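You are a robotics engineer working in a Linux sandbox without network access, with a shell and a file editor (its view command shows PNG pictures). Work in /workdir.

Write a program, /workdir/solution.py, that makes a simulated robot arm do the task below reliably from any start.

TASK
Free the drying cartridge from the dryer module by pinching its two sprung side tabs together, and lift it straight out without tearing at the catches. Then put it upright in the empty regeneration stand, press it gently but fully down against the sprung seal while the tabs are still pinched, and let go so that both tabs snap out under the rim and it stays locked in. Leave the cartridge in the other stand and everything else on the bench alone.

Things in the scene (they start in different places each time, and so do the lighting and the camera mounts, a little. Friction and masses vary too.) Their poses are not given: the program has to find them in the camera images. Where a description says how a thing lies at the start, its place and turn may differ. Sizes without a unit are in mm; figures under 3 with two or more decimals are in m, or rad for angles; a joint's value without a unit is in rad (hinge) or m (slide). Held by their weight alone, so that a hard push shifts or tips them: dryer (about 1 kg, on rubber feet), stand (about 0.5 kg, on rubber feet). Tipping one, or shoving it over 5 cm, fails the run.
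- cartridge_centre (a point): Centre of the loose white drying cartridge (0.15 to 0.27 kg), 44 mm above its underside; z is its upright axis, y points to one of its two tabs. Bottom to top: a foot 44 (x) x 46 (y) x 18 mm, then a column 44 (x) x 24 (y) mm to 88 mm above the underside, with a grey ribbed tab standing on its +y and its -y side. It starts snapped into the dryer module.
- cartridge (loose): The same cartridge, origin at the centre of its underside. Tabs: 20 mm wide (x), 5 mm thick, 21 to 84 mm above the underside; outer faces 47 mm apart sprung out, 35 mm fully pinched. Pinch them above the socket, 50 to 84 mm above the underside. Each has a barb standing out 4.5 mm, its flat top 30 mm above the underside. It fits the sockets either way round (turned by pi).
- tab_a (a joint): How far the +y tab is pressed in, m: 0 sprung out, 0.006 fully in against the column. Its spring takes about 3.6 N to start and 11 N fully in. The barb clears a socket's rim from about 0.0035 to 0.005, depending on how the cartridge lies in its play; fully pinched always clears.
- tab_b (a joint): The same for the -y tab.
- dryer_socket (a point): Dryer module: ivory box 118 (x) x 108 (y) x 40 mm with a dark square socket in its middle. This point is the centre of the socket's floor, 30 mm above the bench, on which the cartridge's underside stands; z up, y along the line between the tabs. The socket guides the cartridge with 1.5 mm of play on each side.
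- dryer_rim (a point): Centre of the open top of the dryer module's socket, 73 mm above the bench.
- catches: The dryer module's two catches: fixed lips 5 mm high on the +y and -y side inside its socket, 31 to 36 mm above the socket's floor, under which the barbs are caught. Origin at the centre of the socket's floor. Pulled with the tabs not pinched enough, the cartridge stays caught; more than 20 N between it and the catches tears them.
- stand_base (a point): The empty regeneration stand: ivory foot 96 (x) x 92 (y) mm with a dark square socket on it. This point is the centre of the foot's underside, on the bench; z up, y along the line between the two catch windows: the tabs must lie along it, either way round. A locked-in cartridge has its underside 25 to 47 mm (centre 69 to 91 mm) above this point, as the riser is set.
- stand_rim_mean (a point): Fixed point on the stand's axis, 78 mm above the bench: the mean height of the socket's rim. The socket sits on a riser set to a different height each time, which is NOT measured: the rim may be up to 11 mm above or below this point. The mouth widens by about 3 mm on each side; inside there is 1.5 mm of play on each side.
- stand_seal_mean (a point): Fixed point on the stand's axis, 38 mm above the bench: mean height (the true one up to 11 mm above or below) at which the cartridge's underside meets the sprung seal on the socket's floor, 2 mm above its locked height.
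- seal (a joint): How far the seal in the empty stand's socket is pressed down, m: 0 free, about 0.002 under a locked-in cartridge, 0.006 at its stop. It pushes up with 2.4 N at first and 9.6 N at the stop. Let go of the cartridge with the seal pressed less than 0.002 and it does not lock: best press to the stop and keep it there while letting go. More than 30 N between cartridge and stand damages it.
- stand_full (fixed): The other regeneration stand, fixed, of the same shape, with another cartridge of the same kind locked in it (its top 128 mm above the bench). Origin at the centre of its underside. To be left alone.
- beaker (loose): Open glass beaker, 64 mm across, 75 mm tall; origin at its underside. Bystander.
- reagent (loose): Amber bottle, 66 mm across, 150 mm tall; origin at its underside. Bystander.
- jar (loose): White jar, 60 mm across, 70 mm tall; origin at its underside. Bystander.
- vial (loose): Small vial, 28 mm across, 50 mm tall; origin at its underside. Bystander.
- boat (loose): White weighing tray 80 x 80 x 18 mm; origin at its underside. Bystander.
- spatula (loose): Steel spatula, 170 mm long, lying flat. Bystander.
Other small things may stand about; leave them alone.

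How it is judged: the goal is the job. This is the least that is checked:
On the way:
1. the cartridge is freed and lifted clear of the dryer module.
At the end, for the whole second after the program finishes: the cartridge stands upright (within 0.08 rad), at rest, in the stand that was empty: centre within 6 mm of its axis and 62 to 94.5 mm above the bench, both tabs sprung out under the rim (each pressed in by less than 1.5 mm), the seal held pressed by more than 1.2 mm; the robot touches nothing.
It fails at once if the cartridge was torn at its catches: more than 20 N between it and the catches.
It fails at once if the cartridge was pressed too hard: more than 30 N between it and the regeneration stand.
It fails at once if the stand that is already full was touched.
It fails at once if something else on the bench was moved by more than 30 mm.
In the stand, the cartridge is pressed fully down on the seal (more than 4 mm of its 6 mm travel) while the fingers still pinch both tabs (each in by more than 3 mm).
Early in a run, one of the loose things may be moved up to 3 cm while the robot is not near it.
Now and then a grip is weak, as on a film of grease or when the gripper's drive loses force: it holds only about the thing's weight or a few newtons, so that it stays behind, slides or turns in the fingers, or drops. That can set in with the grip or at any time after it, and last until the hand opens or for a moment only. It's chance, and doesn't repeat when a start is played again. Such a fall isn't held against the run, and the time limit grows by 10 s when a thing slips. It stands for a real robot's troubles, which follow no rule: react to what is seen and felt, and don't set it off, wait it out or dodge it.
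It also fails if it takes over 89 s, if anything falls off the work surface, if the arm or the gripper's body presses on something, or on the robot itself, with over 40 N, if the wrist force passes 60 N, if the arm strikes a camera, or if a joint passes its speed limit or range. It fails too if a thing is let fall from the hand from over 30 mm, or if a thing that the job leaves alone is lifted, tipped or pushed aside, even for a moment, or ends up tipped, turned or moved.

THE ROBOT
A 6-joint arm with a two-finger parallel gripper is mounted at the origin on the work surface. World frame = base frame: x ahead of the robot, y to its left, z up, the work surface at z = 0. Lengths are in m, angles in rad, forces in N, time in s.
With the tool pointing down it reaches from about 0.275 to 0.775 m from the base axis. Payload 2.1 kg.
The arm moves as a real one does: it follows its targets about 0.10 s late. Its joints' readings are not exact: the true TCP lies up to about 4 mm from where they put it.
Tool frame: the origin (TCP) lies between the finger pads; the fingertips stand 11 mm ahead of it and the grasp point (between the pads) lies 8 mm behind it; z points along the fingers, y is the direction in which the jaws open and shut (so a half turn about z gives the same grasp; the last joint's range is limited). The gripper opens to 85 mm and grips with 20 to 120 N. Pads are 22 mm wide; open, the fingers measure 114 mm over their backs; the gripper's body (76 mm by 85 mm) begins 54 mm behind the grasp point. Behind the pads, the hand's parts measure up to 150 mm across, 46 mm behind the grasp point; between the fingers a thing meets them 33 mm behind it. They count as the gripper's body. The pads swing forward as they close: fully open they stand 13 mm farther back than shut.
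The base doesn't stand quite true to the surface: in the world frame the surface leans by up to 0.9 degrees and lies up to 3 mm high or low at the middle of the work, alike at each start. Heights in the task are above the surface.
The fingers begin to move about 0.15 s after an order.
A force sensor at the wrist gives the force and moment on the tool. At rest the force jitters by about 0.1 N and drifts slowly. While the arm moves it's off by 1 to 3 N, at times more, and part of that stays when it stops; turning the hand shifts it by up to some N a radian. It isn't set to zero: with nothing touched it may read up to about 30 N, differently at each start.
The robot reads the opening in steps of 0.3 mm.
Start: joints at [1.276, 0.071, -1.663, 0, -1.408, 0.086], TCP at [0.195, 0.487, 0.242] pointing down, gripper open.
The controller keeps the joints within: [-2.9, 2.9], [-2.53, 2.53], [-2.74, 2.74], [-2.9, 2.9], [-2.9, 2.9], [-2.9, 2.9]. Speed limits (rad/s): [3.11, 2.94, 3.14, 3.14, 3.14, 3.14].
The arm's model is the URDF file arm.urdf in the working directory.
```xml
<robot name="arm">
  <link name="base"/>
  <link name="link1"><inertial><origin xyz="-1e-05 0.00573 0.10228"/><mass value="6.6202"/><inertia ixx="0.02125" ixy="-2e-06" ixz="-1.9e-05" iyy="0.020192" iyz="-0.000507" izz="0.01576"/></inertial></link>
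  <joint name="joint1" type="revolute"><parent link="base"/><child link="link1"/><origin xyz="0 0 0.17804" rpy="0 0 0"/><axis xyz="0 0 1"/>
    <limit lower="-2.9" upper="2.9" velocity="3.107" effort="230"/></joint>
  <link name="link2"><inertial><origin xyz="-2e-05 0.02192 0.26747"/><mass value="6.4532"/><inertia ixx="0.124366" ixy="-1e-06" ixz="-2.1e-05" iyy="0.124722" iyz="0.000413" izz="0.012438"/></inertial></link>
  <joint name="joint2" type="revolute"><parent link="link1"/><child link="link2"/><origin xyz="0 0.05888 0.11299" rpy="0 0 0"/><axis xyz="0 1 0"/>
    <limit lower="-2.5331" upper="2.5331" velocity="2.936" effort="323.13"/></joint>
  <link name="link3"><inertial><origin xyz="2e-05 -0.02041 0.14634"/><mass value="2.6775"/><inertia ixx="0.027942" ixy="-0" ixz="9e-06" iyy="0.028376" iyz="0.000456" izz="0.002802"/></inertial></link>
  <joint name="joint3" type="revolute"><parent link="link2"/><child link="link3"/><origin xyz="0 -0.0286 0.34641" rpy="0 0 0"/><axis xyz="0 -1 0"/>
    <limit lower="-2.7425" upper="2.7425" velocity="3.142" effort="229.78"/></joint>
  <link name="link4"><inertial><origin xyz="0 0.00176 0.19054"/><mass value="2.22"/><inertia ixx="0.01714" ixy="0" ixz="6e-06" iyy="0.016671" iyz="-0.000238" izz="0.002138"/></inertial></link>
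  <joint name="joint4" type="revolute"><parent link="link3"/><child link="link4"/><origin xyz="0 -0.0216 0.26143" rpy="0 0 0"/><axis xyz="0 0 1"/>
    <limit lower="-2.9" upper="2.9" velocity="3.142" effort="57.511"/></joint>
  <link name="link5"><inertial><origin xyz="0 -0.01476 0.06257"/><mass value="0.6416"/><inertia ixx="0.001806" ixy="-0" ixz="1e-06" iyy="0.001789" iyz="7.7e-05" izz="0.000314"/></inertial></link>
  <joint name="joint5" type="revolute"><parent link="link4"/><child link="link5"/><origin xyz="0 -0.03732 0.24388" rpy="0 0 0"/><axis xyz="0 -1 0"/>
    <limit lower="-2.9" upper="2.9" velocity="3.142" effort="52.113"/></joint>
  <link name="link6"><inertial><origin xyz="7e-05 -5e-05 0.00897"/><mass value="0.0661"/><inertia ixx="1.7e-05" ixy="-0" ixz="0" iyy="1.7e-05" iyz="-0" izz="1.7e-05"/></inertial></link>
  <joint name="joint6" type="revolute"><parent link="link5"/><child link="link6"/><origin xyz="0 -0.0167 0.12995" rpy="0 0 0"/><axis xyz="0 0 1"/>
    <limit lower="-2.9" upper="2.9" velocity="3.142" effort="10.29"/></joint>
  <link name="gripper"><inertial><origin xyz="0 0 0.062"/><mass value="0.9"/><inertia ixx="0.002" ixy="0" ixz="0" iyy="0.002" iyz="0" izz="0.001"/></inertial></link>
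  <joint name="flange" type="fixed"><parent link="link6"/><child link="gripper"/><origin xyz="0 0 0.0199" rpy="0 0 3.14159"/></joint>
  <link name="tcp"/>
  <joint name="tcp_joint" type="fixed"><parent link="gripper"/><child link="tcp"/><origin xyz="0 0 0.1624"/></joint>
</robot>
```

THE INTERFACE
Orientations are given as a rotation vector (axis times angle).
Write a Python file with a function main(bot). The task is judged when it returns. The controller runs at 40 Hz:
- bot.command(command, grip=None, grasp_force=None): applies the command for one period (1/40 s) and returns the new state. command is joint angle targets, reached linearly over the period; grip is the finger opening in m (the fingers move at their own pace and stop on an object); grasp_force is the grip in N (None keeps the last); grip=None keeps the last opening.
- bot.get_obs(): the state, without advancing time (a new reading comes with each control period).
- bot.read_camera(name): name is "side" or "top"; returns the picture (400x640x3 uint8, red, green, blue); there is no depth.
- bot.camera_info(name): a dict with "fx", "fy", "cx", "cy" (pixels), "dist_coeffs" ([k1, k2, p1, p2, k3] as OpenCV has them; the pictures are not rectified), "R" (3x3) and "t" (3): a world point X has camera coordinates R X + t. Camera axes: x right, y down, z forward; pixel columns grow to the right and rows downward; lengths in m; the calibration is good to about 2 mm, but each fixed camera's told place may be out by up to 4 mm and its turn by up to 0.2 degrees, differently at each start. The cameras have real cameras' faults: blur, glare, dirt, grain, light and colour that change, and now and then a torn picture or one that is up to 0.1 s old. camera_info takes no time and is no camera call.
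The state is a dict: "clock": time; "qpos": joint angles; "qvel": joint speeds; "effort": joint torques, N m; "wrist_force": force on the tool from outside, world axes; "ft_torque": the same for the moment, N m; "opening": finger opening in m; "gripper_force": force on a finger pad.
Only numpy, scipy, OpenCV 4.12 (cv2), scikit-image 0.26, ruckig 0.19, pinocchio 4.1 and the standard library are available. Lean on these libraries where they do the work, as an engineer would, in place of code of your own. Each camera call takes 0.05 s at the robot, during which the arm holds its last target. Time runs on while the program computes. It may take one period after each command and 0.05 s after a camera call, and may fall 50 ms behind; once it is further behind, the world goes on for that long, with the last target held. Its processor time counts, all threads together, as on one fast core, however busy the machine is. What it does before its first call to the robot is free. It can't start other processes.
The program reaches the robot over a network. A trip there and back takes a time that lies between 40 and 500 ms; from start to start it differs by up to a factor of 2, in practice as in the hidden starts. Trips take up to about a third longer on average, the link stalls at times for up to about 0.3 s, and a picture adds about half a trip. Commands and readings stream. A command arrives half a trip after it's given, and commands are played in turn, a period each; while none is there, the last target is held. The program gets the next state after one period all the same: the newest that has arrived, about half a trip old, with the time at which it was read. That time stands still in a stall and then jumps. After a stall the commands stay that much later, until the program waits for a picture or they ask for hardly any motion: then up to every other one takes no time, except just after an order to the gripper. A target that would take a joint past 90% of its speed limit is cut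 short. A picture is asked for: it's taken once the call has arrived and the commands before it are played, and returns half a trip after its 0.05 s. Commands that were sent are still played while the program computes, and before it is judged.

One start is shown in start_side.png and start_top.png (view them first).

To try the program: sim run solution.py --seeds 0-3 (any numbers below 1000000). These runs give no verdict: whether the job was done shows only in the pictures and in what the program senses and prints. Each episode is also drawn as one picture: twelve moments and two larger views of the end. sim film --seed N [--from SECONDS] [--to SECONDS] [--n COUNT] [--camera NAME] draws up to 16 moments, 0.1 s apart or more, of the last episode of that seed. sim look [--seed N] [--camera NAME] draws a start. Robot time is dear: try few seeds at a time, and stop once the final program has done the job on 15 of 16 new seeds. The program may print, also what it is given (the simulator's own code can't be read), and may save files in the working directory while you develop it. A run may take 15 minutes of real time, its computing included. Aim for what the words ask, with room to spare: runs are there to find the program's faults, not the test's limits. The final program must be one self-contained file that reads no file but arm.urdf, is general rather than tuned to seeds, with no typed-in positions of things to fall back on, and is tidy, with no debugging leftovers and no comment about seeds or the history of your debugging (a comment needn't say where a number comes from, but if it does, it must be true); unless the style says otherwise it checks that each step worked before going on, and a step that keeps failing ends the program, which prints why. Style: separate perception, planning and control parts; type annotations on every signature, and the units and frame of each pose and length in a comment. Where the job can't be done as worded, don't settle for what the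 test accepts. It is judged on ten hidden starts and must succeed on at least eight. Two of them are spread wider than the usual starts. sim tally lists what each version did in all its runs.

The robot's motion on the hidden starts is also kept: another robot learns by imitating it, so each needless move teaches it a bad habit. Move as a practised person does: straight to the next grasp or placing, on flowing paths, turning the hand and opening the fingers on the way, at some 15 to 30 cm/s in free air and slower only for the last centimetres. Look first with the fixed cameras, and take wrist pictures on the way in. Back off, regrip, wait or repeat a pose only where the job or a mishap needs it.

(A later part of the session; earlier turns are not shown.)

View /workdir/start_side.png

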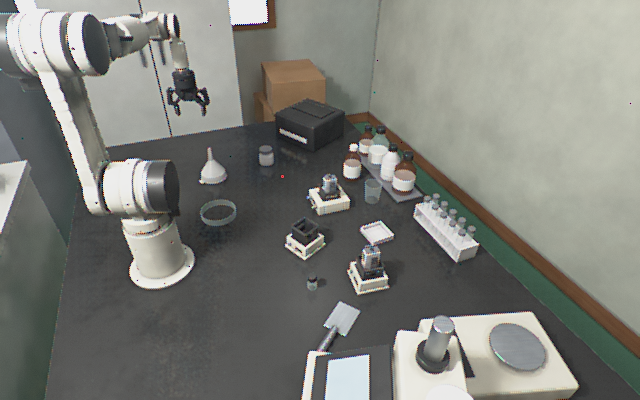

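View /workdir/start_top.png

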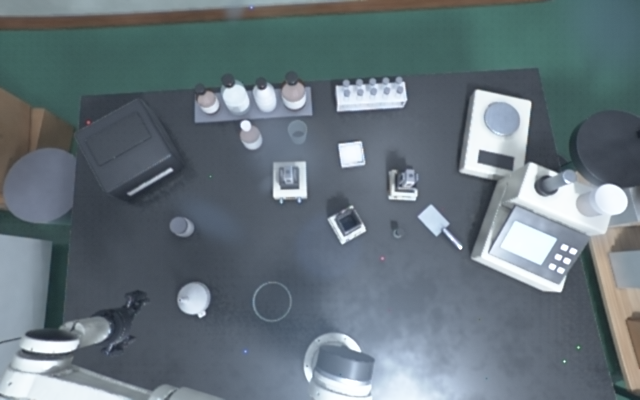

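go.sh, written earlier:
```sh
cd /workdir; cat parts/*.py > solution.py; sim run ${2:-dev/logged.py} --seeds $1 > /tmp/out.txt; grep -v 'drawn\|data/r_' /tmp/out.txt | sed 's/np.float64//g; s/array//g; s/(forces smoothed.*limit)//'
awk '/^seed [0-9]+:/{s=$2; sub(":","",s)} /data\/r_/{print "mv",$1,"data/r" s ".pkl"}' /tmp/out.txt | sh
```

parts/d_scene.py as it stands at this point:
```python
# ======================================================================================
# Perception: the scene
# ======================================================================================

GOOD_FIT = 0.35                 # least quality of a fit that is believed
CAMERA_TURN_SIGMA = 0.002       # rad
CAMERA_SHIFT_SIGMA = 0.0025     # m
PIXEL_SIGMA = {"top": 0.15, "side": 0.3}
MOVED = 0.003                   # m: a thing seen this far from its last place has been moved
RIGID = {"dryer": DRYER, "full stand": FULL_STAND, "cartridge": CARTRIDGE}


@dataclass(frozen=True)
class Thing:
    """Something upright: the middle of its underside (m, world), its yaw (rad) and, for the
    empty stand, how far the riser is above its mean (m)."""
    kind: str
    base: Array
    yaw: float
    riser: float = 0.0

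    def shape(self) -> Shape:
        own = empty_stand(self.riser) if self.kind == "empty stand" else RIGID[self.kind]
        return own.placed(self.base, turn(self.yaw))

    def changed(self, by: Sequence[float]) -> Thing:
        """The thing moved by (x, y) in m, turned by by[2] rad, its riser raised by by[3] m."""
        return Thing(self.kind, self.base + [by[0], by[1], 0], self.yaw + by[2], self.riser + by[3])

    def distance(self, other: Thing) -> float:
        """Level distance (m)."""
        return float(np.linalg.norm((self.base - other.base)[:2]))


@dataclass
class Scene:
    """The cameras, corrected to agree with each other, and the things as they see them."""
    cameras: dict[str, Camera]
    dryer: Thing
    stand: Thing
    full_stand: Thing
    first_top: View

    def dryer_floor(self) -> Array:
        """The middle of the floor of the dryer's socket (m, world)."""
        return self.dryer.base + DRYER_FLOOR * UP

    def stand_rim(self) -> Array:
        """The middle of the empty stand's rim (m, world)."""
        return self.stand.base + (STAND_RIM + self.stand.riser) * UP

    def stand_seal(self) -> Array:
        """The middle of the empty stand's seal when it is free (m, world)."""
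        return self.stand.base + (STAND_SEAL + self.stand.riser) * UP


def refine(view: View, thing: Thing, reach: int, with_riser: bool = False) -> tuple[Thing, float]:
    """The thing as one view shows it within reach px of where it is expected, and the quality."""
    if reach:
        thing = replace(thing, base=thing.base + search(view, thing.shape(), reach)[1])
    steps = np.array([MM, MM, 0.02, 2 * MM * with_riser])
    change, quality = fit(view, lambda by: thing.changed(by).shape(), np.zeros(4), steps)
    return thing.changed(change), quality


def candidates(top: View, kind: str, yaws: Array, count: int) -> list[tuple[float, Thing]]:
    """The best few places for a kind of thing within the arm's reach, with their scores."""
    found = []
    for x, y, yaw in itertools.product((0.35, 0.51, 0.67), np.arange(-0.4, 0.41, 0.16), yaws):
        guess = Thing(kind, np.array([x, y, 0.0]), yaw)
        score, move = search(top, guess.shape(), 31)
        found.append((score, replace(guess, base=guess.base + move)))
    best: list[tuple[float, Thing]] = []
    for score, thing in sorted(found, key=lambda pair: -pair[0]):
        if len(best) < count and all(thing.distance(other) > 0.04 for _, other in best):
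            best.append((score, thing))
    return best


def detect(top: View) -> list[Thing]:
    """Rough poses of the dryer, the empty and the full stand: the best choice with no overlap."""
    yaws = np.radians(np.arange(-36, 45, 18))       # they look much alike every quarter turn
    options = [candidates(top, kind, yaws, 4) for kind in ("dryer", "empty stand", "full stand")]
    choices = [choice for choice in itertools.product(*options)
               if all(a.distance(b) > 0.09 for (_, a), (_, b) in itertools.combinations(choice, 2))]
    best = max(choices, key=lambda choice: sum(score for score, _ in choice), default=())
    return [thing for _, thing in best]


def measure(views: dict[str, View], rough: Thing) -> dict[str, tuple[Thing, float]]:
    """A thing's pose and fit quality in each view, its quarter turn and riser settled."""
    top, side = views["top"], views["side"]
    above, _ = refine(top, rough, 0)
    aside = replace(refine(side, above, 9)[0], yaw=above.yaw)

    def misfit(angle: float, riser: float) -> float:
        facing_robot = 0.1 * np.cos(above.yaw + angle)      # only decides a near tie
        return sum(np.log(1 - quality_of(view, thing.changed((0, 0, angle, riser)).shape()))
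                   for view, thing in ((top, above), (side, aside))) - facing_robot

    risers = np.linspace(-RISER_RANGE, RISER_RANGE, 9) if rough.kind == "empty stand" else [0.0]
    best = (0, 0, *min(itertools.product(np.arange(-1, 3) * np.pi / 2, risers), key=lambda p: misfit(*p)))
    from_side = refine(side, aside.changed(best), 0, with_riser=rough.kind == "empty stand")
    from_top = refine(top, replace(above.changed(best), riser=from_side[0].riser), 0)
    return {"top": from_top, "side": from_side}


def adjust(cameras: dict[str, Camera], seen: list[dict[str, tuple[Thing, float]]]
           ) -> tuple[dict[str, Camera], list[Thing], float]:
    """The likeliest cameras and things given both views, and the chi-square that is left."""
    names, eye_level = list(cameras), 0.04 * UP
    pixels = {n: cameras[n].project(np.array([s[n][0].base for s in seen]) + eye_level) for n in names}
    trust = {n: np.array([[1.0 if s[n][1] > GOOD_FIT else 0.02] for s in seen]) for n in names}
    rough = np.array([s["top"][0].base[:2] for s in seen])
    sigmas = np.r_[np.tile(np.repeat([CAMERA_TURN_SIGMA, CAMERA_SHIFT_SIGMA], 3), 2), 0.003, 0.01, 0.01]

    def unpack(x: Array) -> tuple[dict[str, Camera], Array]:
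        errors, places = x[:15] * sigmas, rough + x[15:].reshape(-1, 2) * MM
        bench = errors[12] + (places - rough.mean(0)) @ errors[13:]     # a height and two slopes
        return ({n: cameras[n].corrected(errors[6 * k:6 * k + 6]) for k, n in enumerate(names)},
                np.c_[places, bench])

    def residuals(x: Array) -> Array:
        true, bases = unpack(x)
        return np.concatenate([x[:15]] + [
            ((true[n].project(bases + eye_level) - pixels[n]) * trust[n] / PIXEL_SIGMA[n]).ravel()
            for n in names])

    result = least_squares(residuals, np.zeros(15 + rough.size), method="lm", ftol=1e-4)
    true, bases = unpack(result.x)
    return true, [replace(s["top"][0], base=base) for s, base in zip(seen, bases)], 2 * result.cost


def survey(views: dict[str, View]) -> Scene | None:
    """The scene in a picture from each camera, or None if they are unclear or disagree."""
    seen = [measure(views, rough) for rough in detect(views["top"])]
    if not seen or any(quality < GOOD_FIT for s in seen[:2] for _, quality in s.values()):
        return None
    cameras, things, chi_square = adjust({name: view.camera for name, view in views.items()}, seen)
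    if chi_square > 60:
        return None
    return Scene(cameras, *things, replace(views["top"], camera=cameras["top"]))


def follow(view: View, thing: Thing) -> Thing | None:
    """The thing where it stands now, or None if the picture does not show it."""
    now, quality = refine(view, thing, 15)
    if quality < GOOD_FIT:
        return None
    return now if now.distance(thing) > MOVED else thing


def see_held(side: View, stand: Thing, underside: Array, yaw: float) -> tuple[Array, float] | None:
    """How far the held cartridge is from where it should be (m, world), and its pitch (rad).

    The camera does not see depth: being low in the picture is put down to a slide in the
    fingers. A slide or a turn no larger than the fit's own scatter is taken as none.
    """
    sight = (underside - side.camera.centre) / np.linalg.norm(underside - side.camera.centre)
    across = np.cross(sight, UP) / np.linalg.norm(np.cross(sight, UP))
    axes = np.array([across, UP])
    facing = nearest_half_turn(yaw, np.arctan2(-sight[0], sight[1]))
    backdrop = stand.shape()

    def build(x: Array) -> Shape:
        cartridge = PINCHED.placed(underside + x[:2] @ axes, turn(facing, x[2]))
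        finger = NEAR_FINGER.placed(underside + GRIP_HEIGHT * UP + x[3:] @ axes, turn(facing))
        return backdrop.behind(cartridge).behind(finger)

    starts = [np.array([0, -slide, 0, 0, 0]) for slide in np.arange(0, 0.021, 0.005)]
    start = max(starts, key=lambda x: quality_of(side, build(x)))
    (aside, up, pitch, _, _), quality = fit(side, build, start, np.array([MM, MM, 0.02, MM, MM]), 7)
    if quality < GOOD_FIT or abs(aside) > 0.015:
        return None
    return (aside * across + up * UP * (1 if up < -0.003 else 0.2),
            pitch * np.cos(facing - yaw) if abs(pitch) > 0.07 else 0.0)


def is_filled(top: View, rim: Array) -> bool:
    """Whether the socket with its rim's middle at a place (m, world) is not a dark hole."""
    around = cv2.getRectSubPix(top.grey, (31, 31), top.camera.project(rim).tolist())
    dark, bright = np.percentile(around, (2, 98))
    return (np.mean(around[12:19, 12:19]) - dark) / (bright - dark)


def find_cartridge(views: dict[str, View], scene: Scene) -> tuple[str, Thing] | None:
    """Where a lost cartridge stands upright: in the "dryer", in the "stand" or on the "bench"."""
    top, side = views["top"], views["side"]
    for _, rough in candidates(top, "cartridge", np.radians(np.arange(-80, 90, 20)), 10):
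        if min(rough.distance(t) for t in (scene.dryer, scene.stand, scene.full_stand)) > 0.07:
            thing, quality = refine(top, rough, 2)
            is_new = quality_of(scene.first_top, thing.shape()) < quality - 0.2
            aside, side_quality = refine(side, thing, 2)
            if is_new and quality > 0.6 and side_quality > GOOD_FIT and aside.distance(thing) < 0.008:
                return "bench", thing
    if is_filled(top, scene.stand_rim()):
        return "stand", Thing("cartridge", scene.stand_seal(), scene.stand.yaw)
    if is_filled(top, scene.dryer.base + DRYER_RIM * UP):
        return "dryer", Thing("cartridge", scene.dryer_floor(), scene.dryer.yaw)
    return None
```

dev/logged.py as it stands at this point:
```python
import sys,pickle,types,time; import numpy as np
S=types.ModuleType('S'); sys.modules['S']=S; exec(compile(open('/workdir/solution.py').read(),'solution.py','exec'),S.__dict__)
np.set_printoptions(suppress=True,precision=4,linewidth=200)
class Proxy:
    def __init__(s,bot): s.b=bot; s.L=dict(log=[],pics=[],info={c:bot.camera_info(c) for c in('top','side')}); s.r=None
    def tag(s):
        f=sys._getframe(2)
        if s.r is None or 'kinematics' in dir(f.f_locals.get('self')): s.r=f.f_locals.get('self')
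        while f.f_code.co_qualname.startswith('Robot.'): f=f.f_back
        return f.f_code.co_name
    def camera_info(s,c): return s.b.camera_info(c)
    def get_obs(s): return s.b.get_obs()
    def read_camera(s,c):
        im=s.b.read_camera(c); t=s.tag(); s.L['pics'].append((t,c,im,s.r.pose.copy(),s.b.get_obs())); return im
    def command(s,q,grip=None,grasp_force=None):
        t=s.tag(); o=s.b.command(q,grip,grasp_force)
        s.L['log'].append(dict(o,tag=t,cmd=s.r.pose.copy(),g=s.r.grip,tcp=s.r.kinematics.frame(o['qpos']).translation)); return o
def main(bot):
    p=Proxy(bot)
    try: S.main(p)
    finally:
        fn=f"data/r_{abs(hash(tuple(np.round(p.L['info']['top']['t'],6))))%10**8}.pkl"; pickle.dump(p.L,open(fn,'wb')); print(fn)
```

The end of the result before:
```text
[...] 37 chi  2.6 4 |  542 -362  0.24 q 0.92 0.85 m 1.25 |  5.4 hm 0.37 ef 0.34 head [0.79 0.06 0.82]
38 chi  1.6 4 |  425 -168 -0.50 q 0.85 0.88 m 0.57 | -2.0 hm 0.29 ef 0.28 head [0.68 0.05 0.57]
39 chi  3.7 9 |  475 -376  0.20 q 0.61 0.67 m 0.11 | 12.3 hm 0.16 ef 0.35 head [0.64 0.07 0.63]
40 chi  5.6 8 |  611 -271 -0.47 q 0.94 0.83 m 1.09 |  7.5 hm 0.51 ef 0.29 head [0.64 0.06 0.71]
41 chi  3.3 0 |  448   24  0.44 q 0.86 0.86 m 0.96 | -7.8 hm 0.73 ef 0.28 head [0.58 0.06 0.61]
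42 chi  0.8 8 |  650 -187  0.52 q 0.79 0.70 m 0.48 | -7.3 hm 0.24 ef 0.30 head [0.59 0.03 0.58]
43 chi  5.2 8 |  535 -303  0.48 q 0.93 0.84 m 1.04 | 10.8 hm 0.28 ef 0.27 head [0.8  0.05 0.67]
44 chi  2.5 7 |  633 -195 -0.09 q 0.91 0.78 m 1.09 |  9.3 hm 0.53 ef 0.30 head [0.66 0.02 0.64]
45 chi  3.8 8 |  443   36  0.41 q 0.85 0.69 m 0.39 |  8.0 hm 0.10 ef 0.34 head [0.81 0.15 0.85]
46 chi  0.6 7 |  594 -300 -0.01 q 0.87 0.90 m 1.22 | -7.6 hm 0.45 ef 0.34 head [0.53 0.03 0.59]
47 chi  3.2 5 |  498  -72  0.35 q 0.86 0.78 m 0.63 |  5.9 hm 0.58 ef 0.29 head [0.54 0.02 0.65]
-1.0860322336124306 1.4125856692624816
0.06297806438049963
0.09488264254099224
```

```bash
cd /workdir; python3 - <<'E'
def sub(f,a,b,n=1):
    s=open(f).read(); assert a in s,(f,a); open(f,'w').write(s.replace(a,b,n))
D='parts/d_scene.py'
sub(D,"    return (np.mean(around[12:19, 12:19]) - dark) / (bright - dark)","    return bool(np.mean(around[12:19, 12:19]) > dark + 0.35 * (bright - dark))")
sub(D,"0.1 * np.cos(above","0.2 * np.cos(above")
s=open('dev/logged.py').read()
s=s.replace("t=s.tag(); o=s.b.command(q,grip,grasp_force)","t=s.tag(); grip=inject(s,t,grip); o=s.b.command(q,grip,grasp_force)")
s=s.replace("def main(bot)",'''FAULT=''
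st=dict(on=False,done=False,n=0,off=np.zeros(5),z0=None)
def inject(s,t,grip):
    r=s.r
    if FAULT in('slide','turn') and t=='move_to_stand' and r.pose[2]>.2: st['off']*=.85
    if st['done']: return grip
    if st['on']:
        if grip is not None and grip>.06: st['done']=True; return grip
        st['n']+=1
        if FAULT in('stay','drop') and st['n']>10: st['done']=True; return S.SQUEEZE
        return st['g']
    if t=='move_to_stand' and st['z0'] is None: st['z0']=r.pose.copy()
    if FAULT=='stay' and t=='move_to_stand' and r.pose[2]>st['z0'][2]+.004: st.update(on=True,g=.055)
    if FAULT=='drop' and t=='move_to_stand' and np.linalg.norm((r.pose-st['z0'])[:2])>.10: st.update(on=True,g=.055)
    if FAULT=='give' and t=='press_home' and r.pose[2]<.14: st.update(on=True,g=.0465)
    if FAULT=='nopinch' and t=='squeeze': st.update(on=True,g=.0465)
    return st['g'] if st['on'] else grip
sh=S.see_held
def see_held(*a):
    x=sh(*a); print('   held',x and (x[0]*1e3,x[1]))
    if FAULT=='miss': return x[0]+[.0065,0,0],x[1]
    if FAULT=='missy': return x[0]+[0.002,-.0065,0],x[1]
    return x
S.see_held=see_held
so=S.step_off_rim
def step_off_rim(r,f): p=r.pose; so(r,f); print('   blocked',f,(r.pose-p)*1e3)
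S.step_off_rim=step_off_rim
sv=S.survey
def survey(v):
    x=sv(v)
    if FAULT in('low','high'): x.stand=S.replace(x.stand,riser=x.stand.riser+(.01 if FAULT=='high' else -.01))
    if FAULT=='slide': st['off']=np.array([0,0,.012,0,0])
    if FAULT=='turn': st['off']=np.array([0,0,0,0,.13])
    return x
S.survey=survey
kj=S.Kinematics.joints
def joints(k,pose,near):
    st['k']=min(st.get('k',0)+.03,1); return kj(k,pose+st['off']*st['k'],near)
S.Kinematics.joints=joints
lg=S.let_go
def let_go(r):
    print('   press ends z %.1f t %.1f'%(r.position[2]*1e3,r.state['clock'])); lg(r)
S.let_go=let_go
def main(bot)''')
open('dev/logged.py','w').write(s)
E
cat > dev/fault.sh <<'E'
cd /workdir; sed "s/^FAULT=''/FAULT='$1'/" dev/logged.py > dev/f_$1.py; echo "== $1"; cp data/r$2.pkl /tmp/keep.pkl 2>/dev/null; bash dev/go.sh $2 dev/f_$1.py; mv data/r$2.pkl data/f_$1.pkl; mv /tmp/keep.pkl data/r$2.pkl 2>/dev/null; cp pics/$(ls -t pics | head -1) /tmp/f_$1.png
E
bash dev/fault.sh stay 20; bash dev/fault.sh give 4; bash dev/fault.sh miss 9; bash dev/fault.sh drop 5
```

```text
== stay
seed 20: ran (26.56 s, 0.38 s of it while the program computed)
  peaks : {'wrist_N': 17.27, 'joint_speed': 0.22}
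  printed:
    Mishap: the cartridge slipped out of the fingers.
       held (([ 2.9219, -2.0456, -4.2761]), (0.07726436846690422))
    Mishap: the grip gave way in the stand.
       press ends z 88.7 t 23.5
    The cartridge is locked in the stand.
1 run
== give
seed 4: ran (19.01 s, 0.47 s of it while the program computed)
  peaks : {'wrist_N': 15.96, 'joint_speed': 0.45}
  printed:
       held (([-2.9365,  1.2395,  0.1311]), 0.0)
    Mishap: the grip gave way in the stand.
       press ends z 105.2 t 16.2
    The cartridge is locked in the stand.
1 run
== miss
seed 9: ran (17.98 s, 0.36 s of it while the program computed)
  peaks : {'wrist_N': 14.21, 'joint_speed': 0.17}
  printed:
       held (([ 0.386 , -0.2545,  0.3056]), 0.0)
       blocked [-0.4195 -1.163  12.9404 -0.1694  0.4419  0.0234] [ 2.882  -0.8333  4.0188  0.      0.    ]
       press ends z 109.3 t 15.2
    The cartridge is locked in the stand.
1 run
== drop
seed 5: ran (16.87 s, 1.09 s of it while the program computed)
  peaks : {'wrist_N': 8.42, 'joint_speed': 0.22}
  printed:
    Mishap: the cartridge slipped out of the fingers.
    Gave up: the cartridge fell and is not standing upright anywhere in sight.
1 run
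```

```bash
cd /workdir; python3 dev/plot.py data/f_stay.pkl /tmp/p0.png 4 30
```

View /tmp/p0.png

View /tmp/f_drop.png

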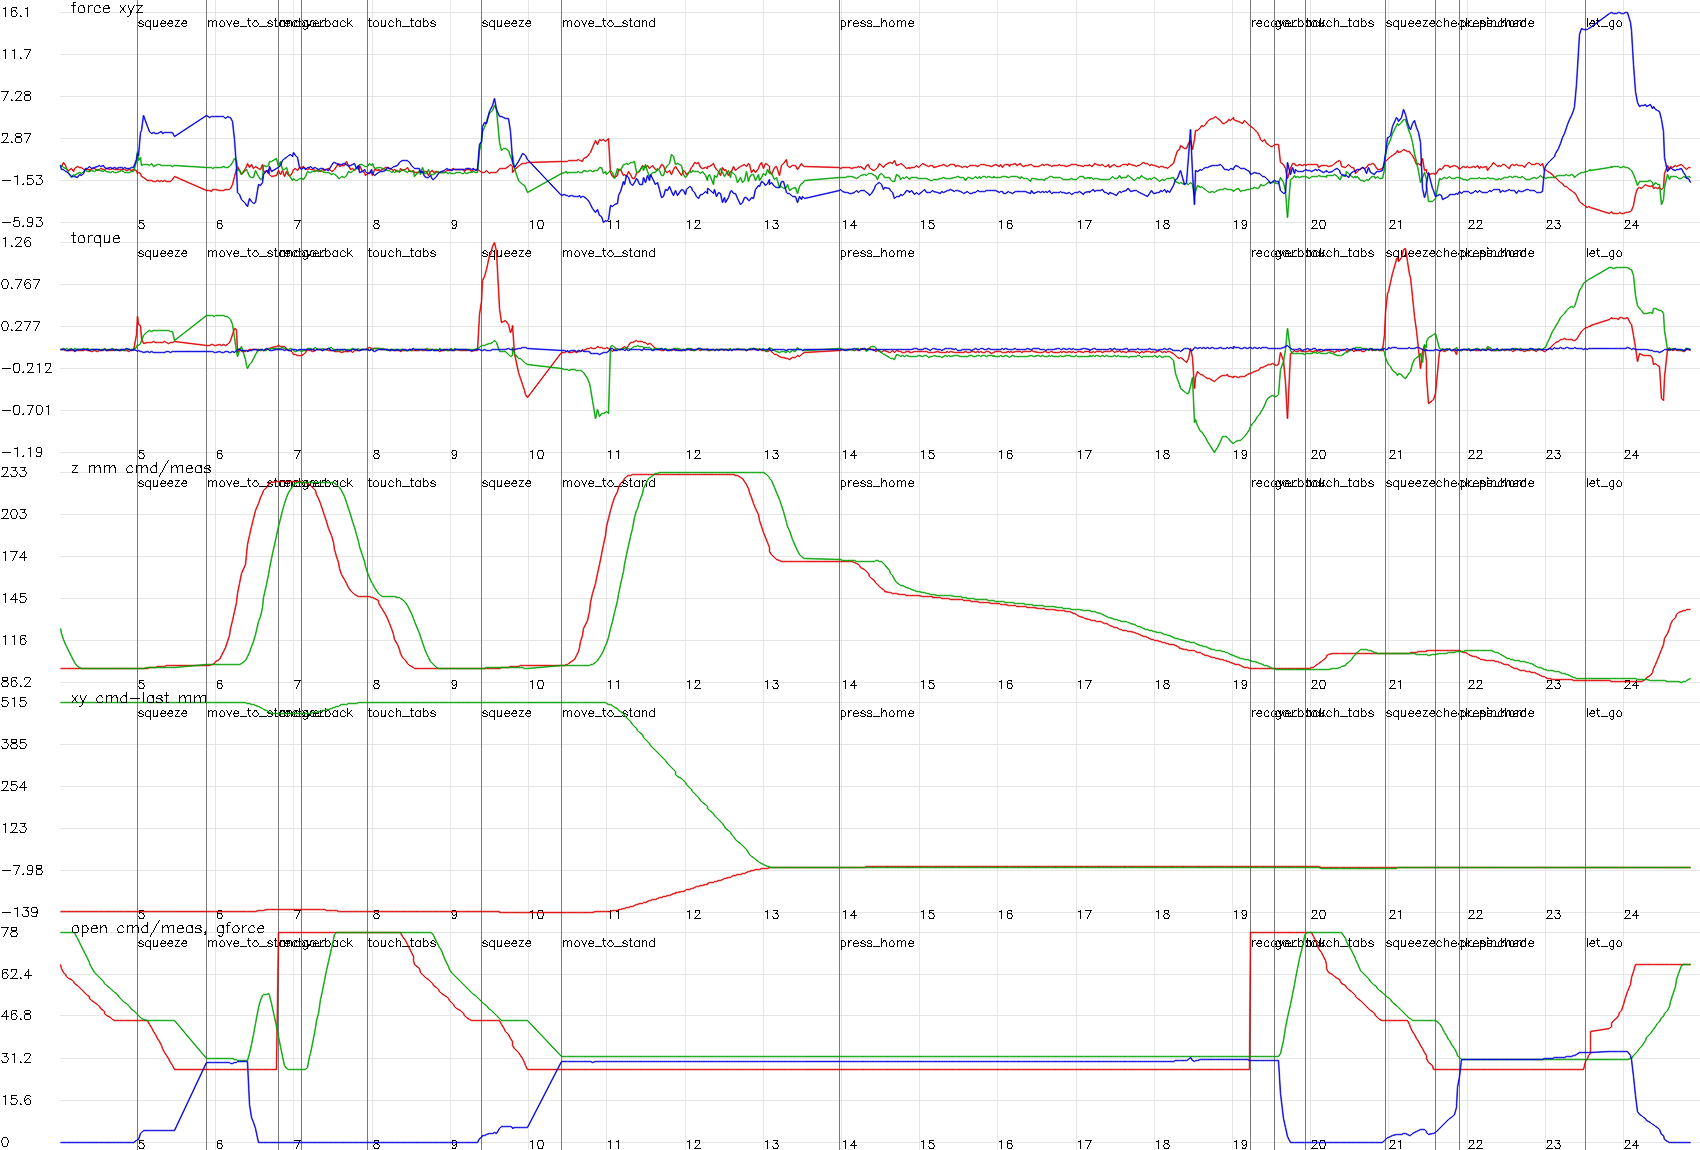

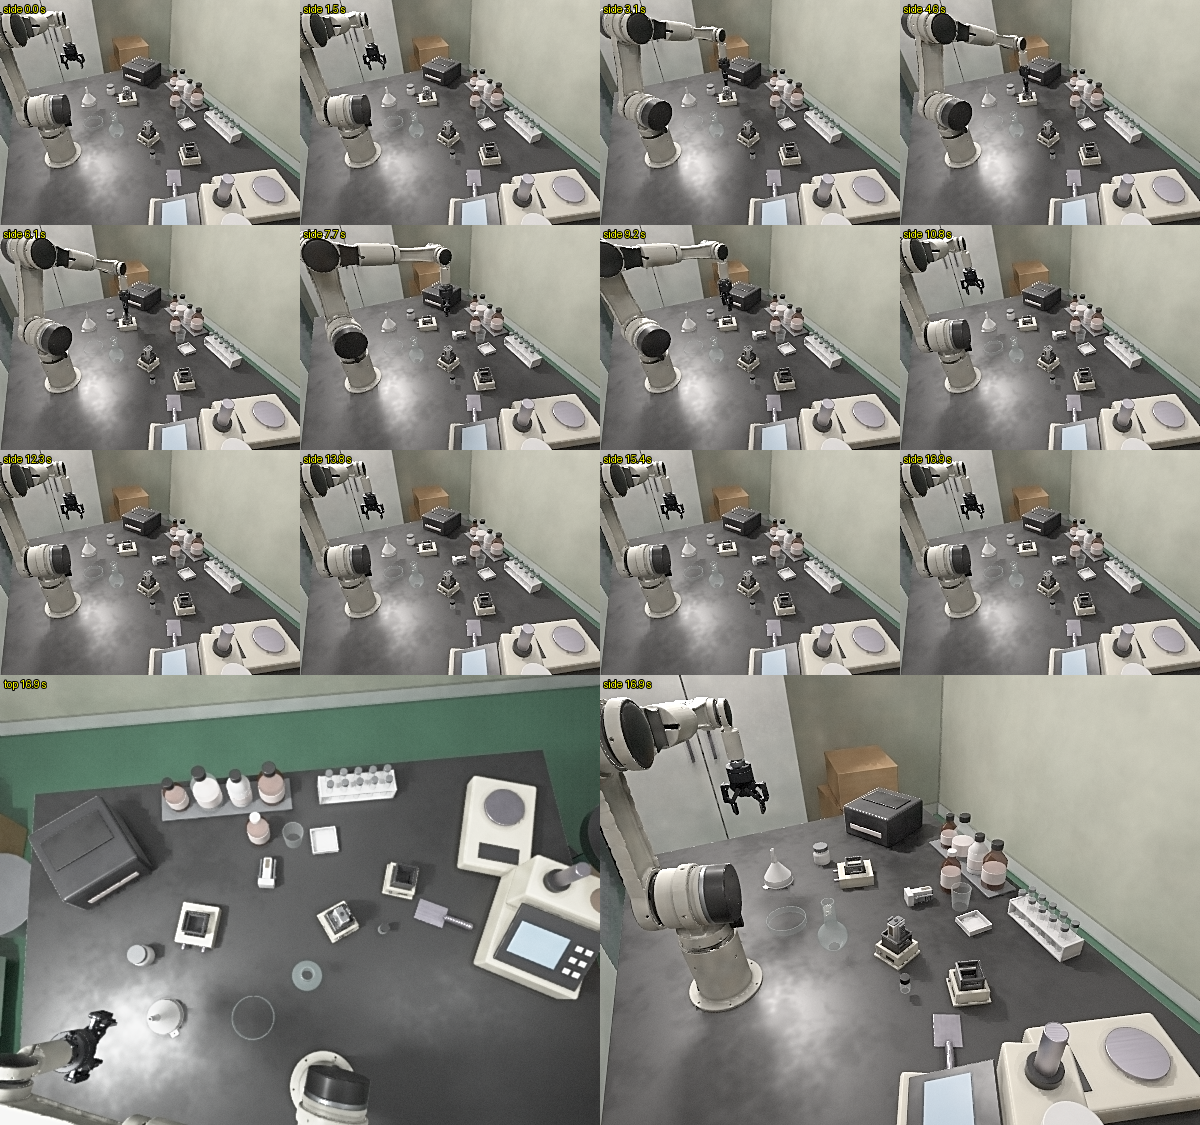

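```bash
cd /workdir; python3 - <<'E'
s=open('dev/logged.py').read()
s=s.replace("def main(bot)",'''mv=S.Job.move_to_stand
def move(j,c):
    if FAULT!='bench' or st['done']: return mv(j,c)
    st['done']=True; r=j.robot; sw,_=S.touch_tabs(r,S.gripping(c.base,c.yaw,r.pose[3])); S.squeeze(r,sw); S.check_pinched(r)
    r.run(S.arch(r.pose,r.pose+[.02,-.19,-.027,.7,0],j.carry_height(),.05)); r.hold(.4); r.hold(.5,.06); print('   put at',r.pose)
    raise S.Mishap('test',r.position)
S.Job.move_to_stand=move
fc=S.find_cartridge
def find(*a): x=fc(*a); print('   found',x); return x
S.find_cartridge=find
def main(bot)''')
open('dev/logged.py','w').write(s)
E
bash dev/fault.sh turn 8; bash dev/fault.sh slide 6; bash dev/fault.sh bench 5; bash dev/fault.sh high 13; bash dev/fault.sh nopinch 31
```

```text
== turn
seed 8: ran (18.84 s, 0.42 s of it while the program computed)
  peaks : {'wrist_N': 15.11, 'joint_speed': 0.29}
  printed:
       held (([ -7.2166,   5.0031, -18.3648]), (-0.11090099225959758))
       press ends z 104.8 t 16.0
    The cartridge is locked in the stand.
1 run
== slide
seed 6: ran (16.17 s, 0.45 s of it while the program computed)
  peaks : {'wrist_N': 11.81, 'joint_speed': 0.27}
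  printed:
       held (([ 2.0863, -1.1205, -8.6777]), 0.0)
       press ends z 110.5 t 13.3
    The cartridge is locked in the stand.
1 run
== bench
seed 5: ran (28.59 s, 0.58 s of it while the program computed)
  peaks : {'wrist_N': 16.78, 'joint_speed': 0.47}
  printed:
       put at [ 0.5009  0.1317  0.074  -2.7081 -0.    ]
    Mishap: test.
       found ('bench', Thing(kind='cartridge', base=([ 0.5051,  0.132 , -0.    ]), yaw=(0.4678837024066925), riser=(0.0)))
       held (([ 0.5802, -0.4331, -0.3386]), 0.0)
       press ends z 105.6 t 25.7
    The cartridge is locked in the stand.
1 run
== high
seed 13: ran (25.69 s, 0.62 s of it while the program computed)
  peaks : {'wrist_N': 12.75, 'joint_speed': 0.34}
  printed:
       held (([ 3.2992, -1.6893,  0.8979]), (0.14421531195146747))
    Mishap: the grip gave way in the stand.
       press ends z 101.6 t 15.8
    Mishap: the tabs did not snap out under the rim.
       press ends z 112.7 t 22.7
    The cartridge is locked in the stand.
1 run
== nopinch
seed 31: ran (20.09 s, 0.45 s of it while the program computed)
  peaks : {'wrist_N': 17.87, 'joint_speed': 0.29}
  printed:
    Mishap: the tabs were not pinched fully in.
       held (([ 0.0102, -0.0037, -0.1981]), 0.0)
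       press ends z 98.2 t 17.3
    The cartridge is locked in the stand.
1 run
```

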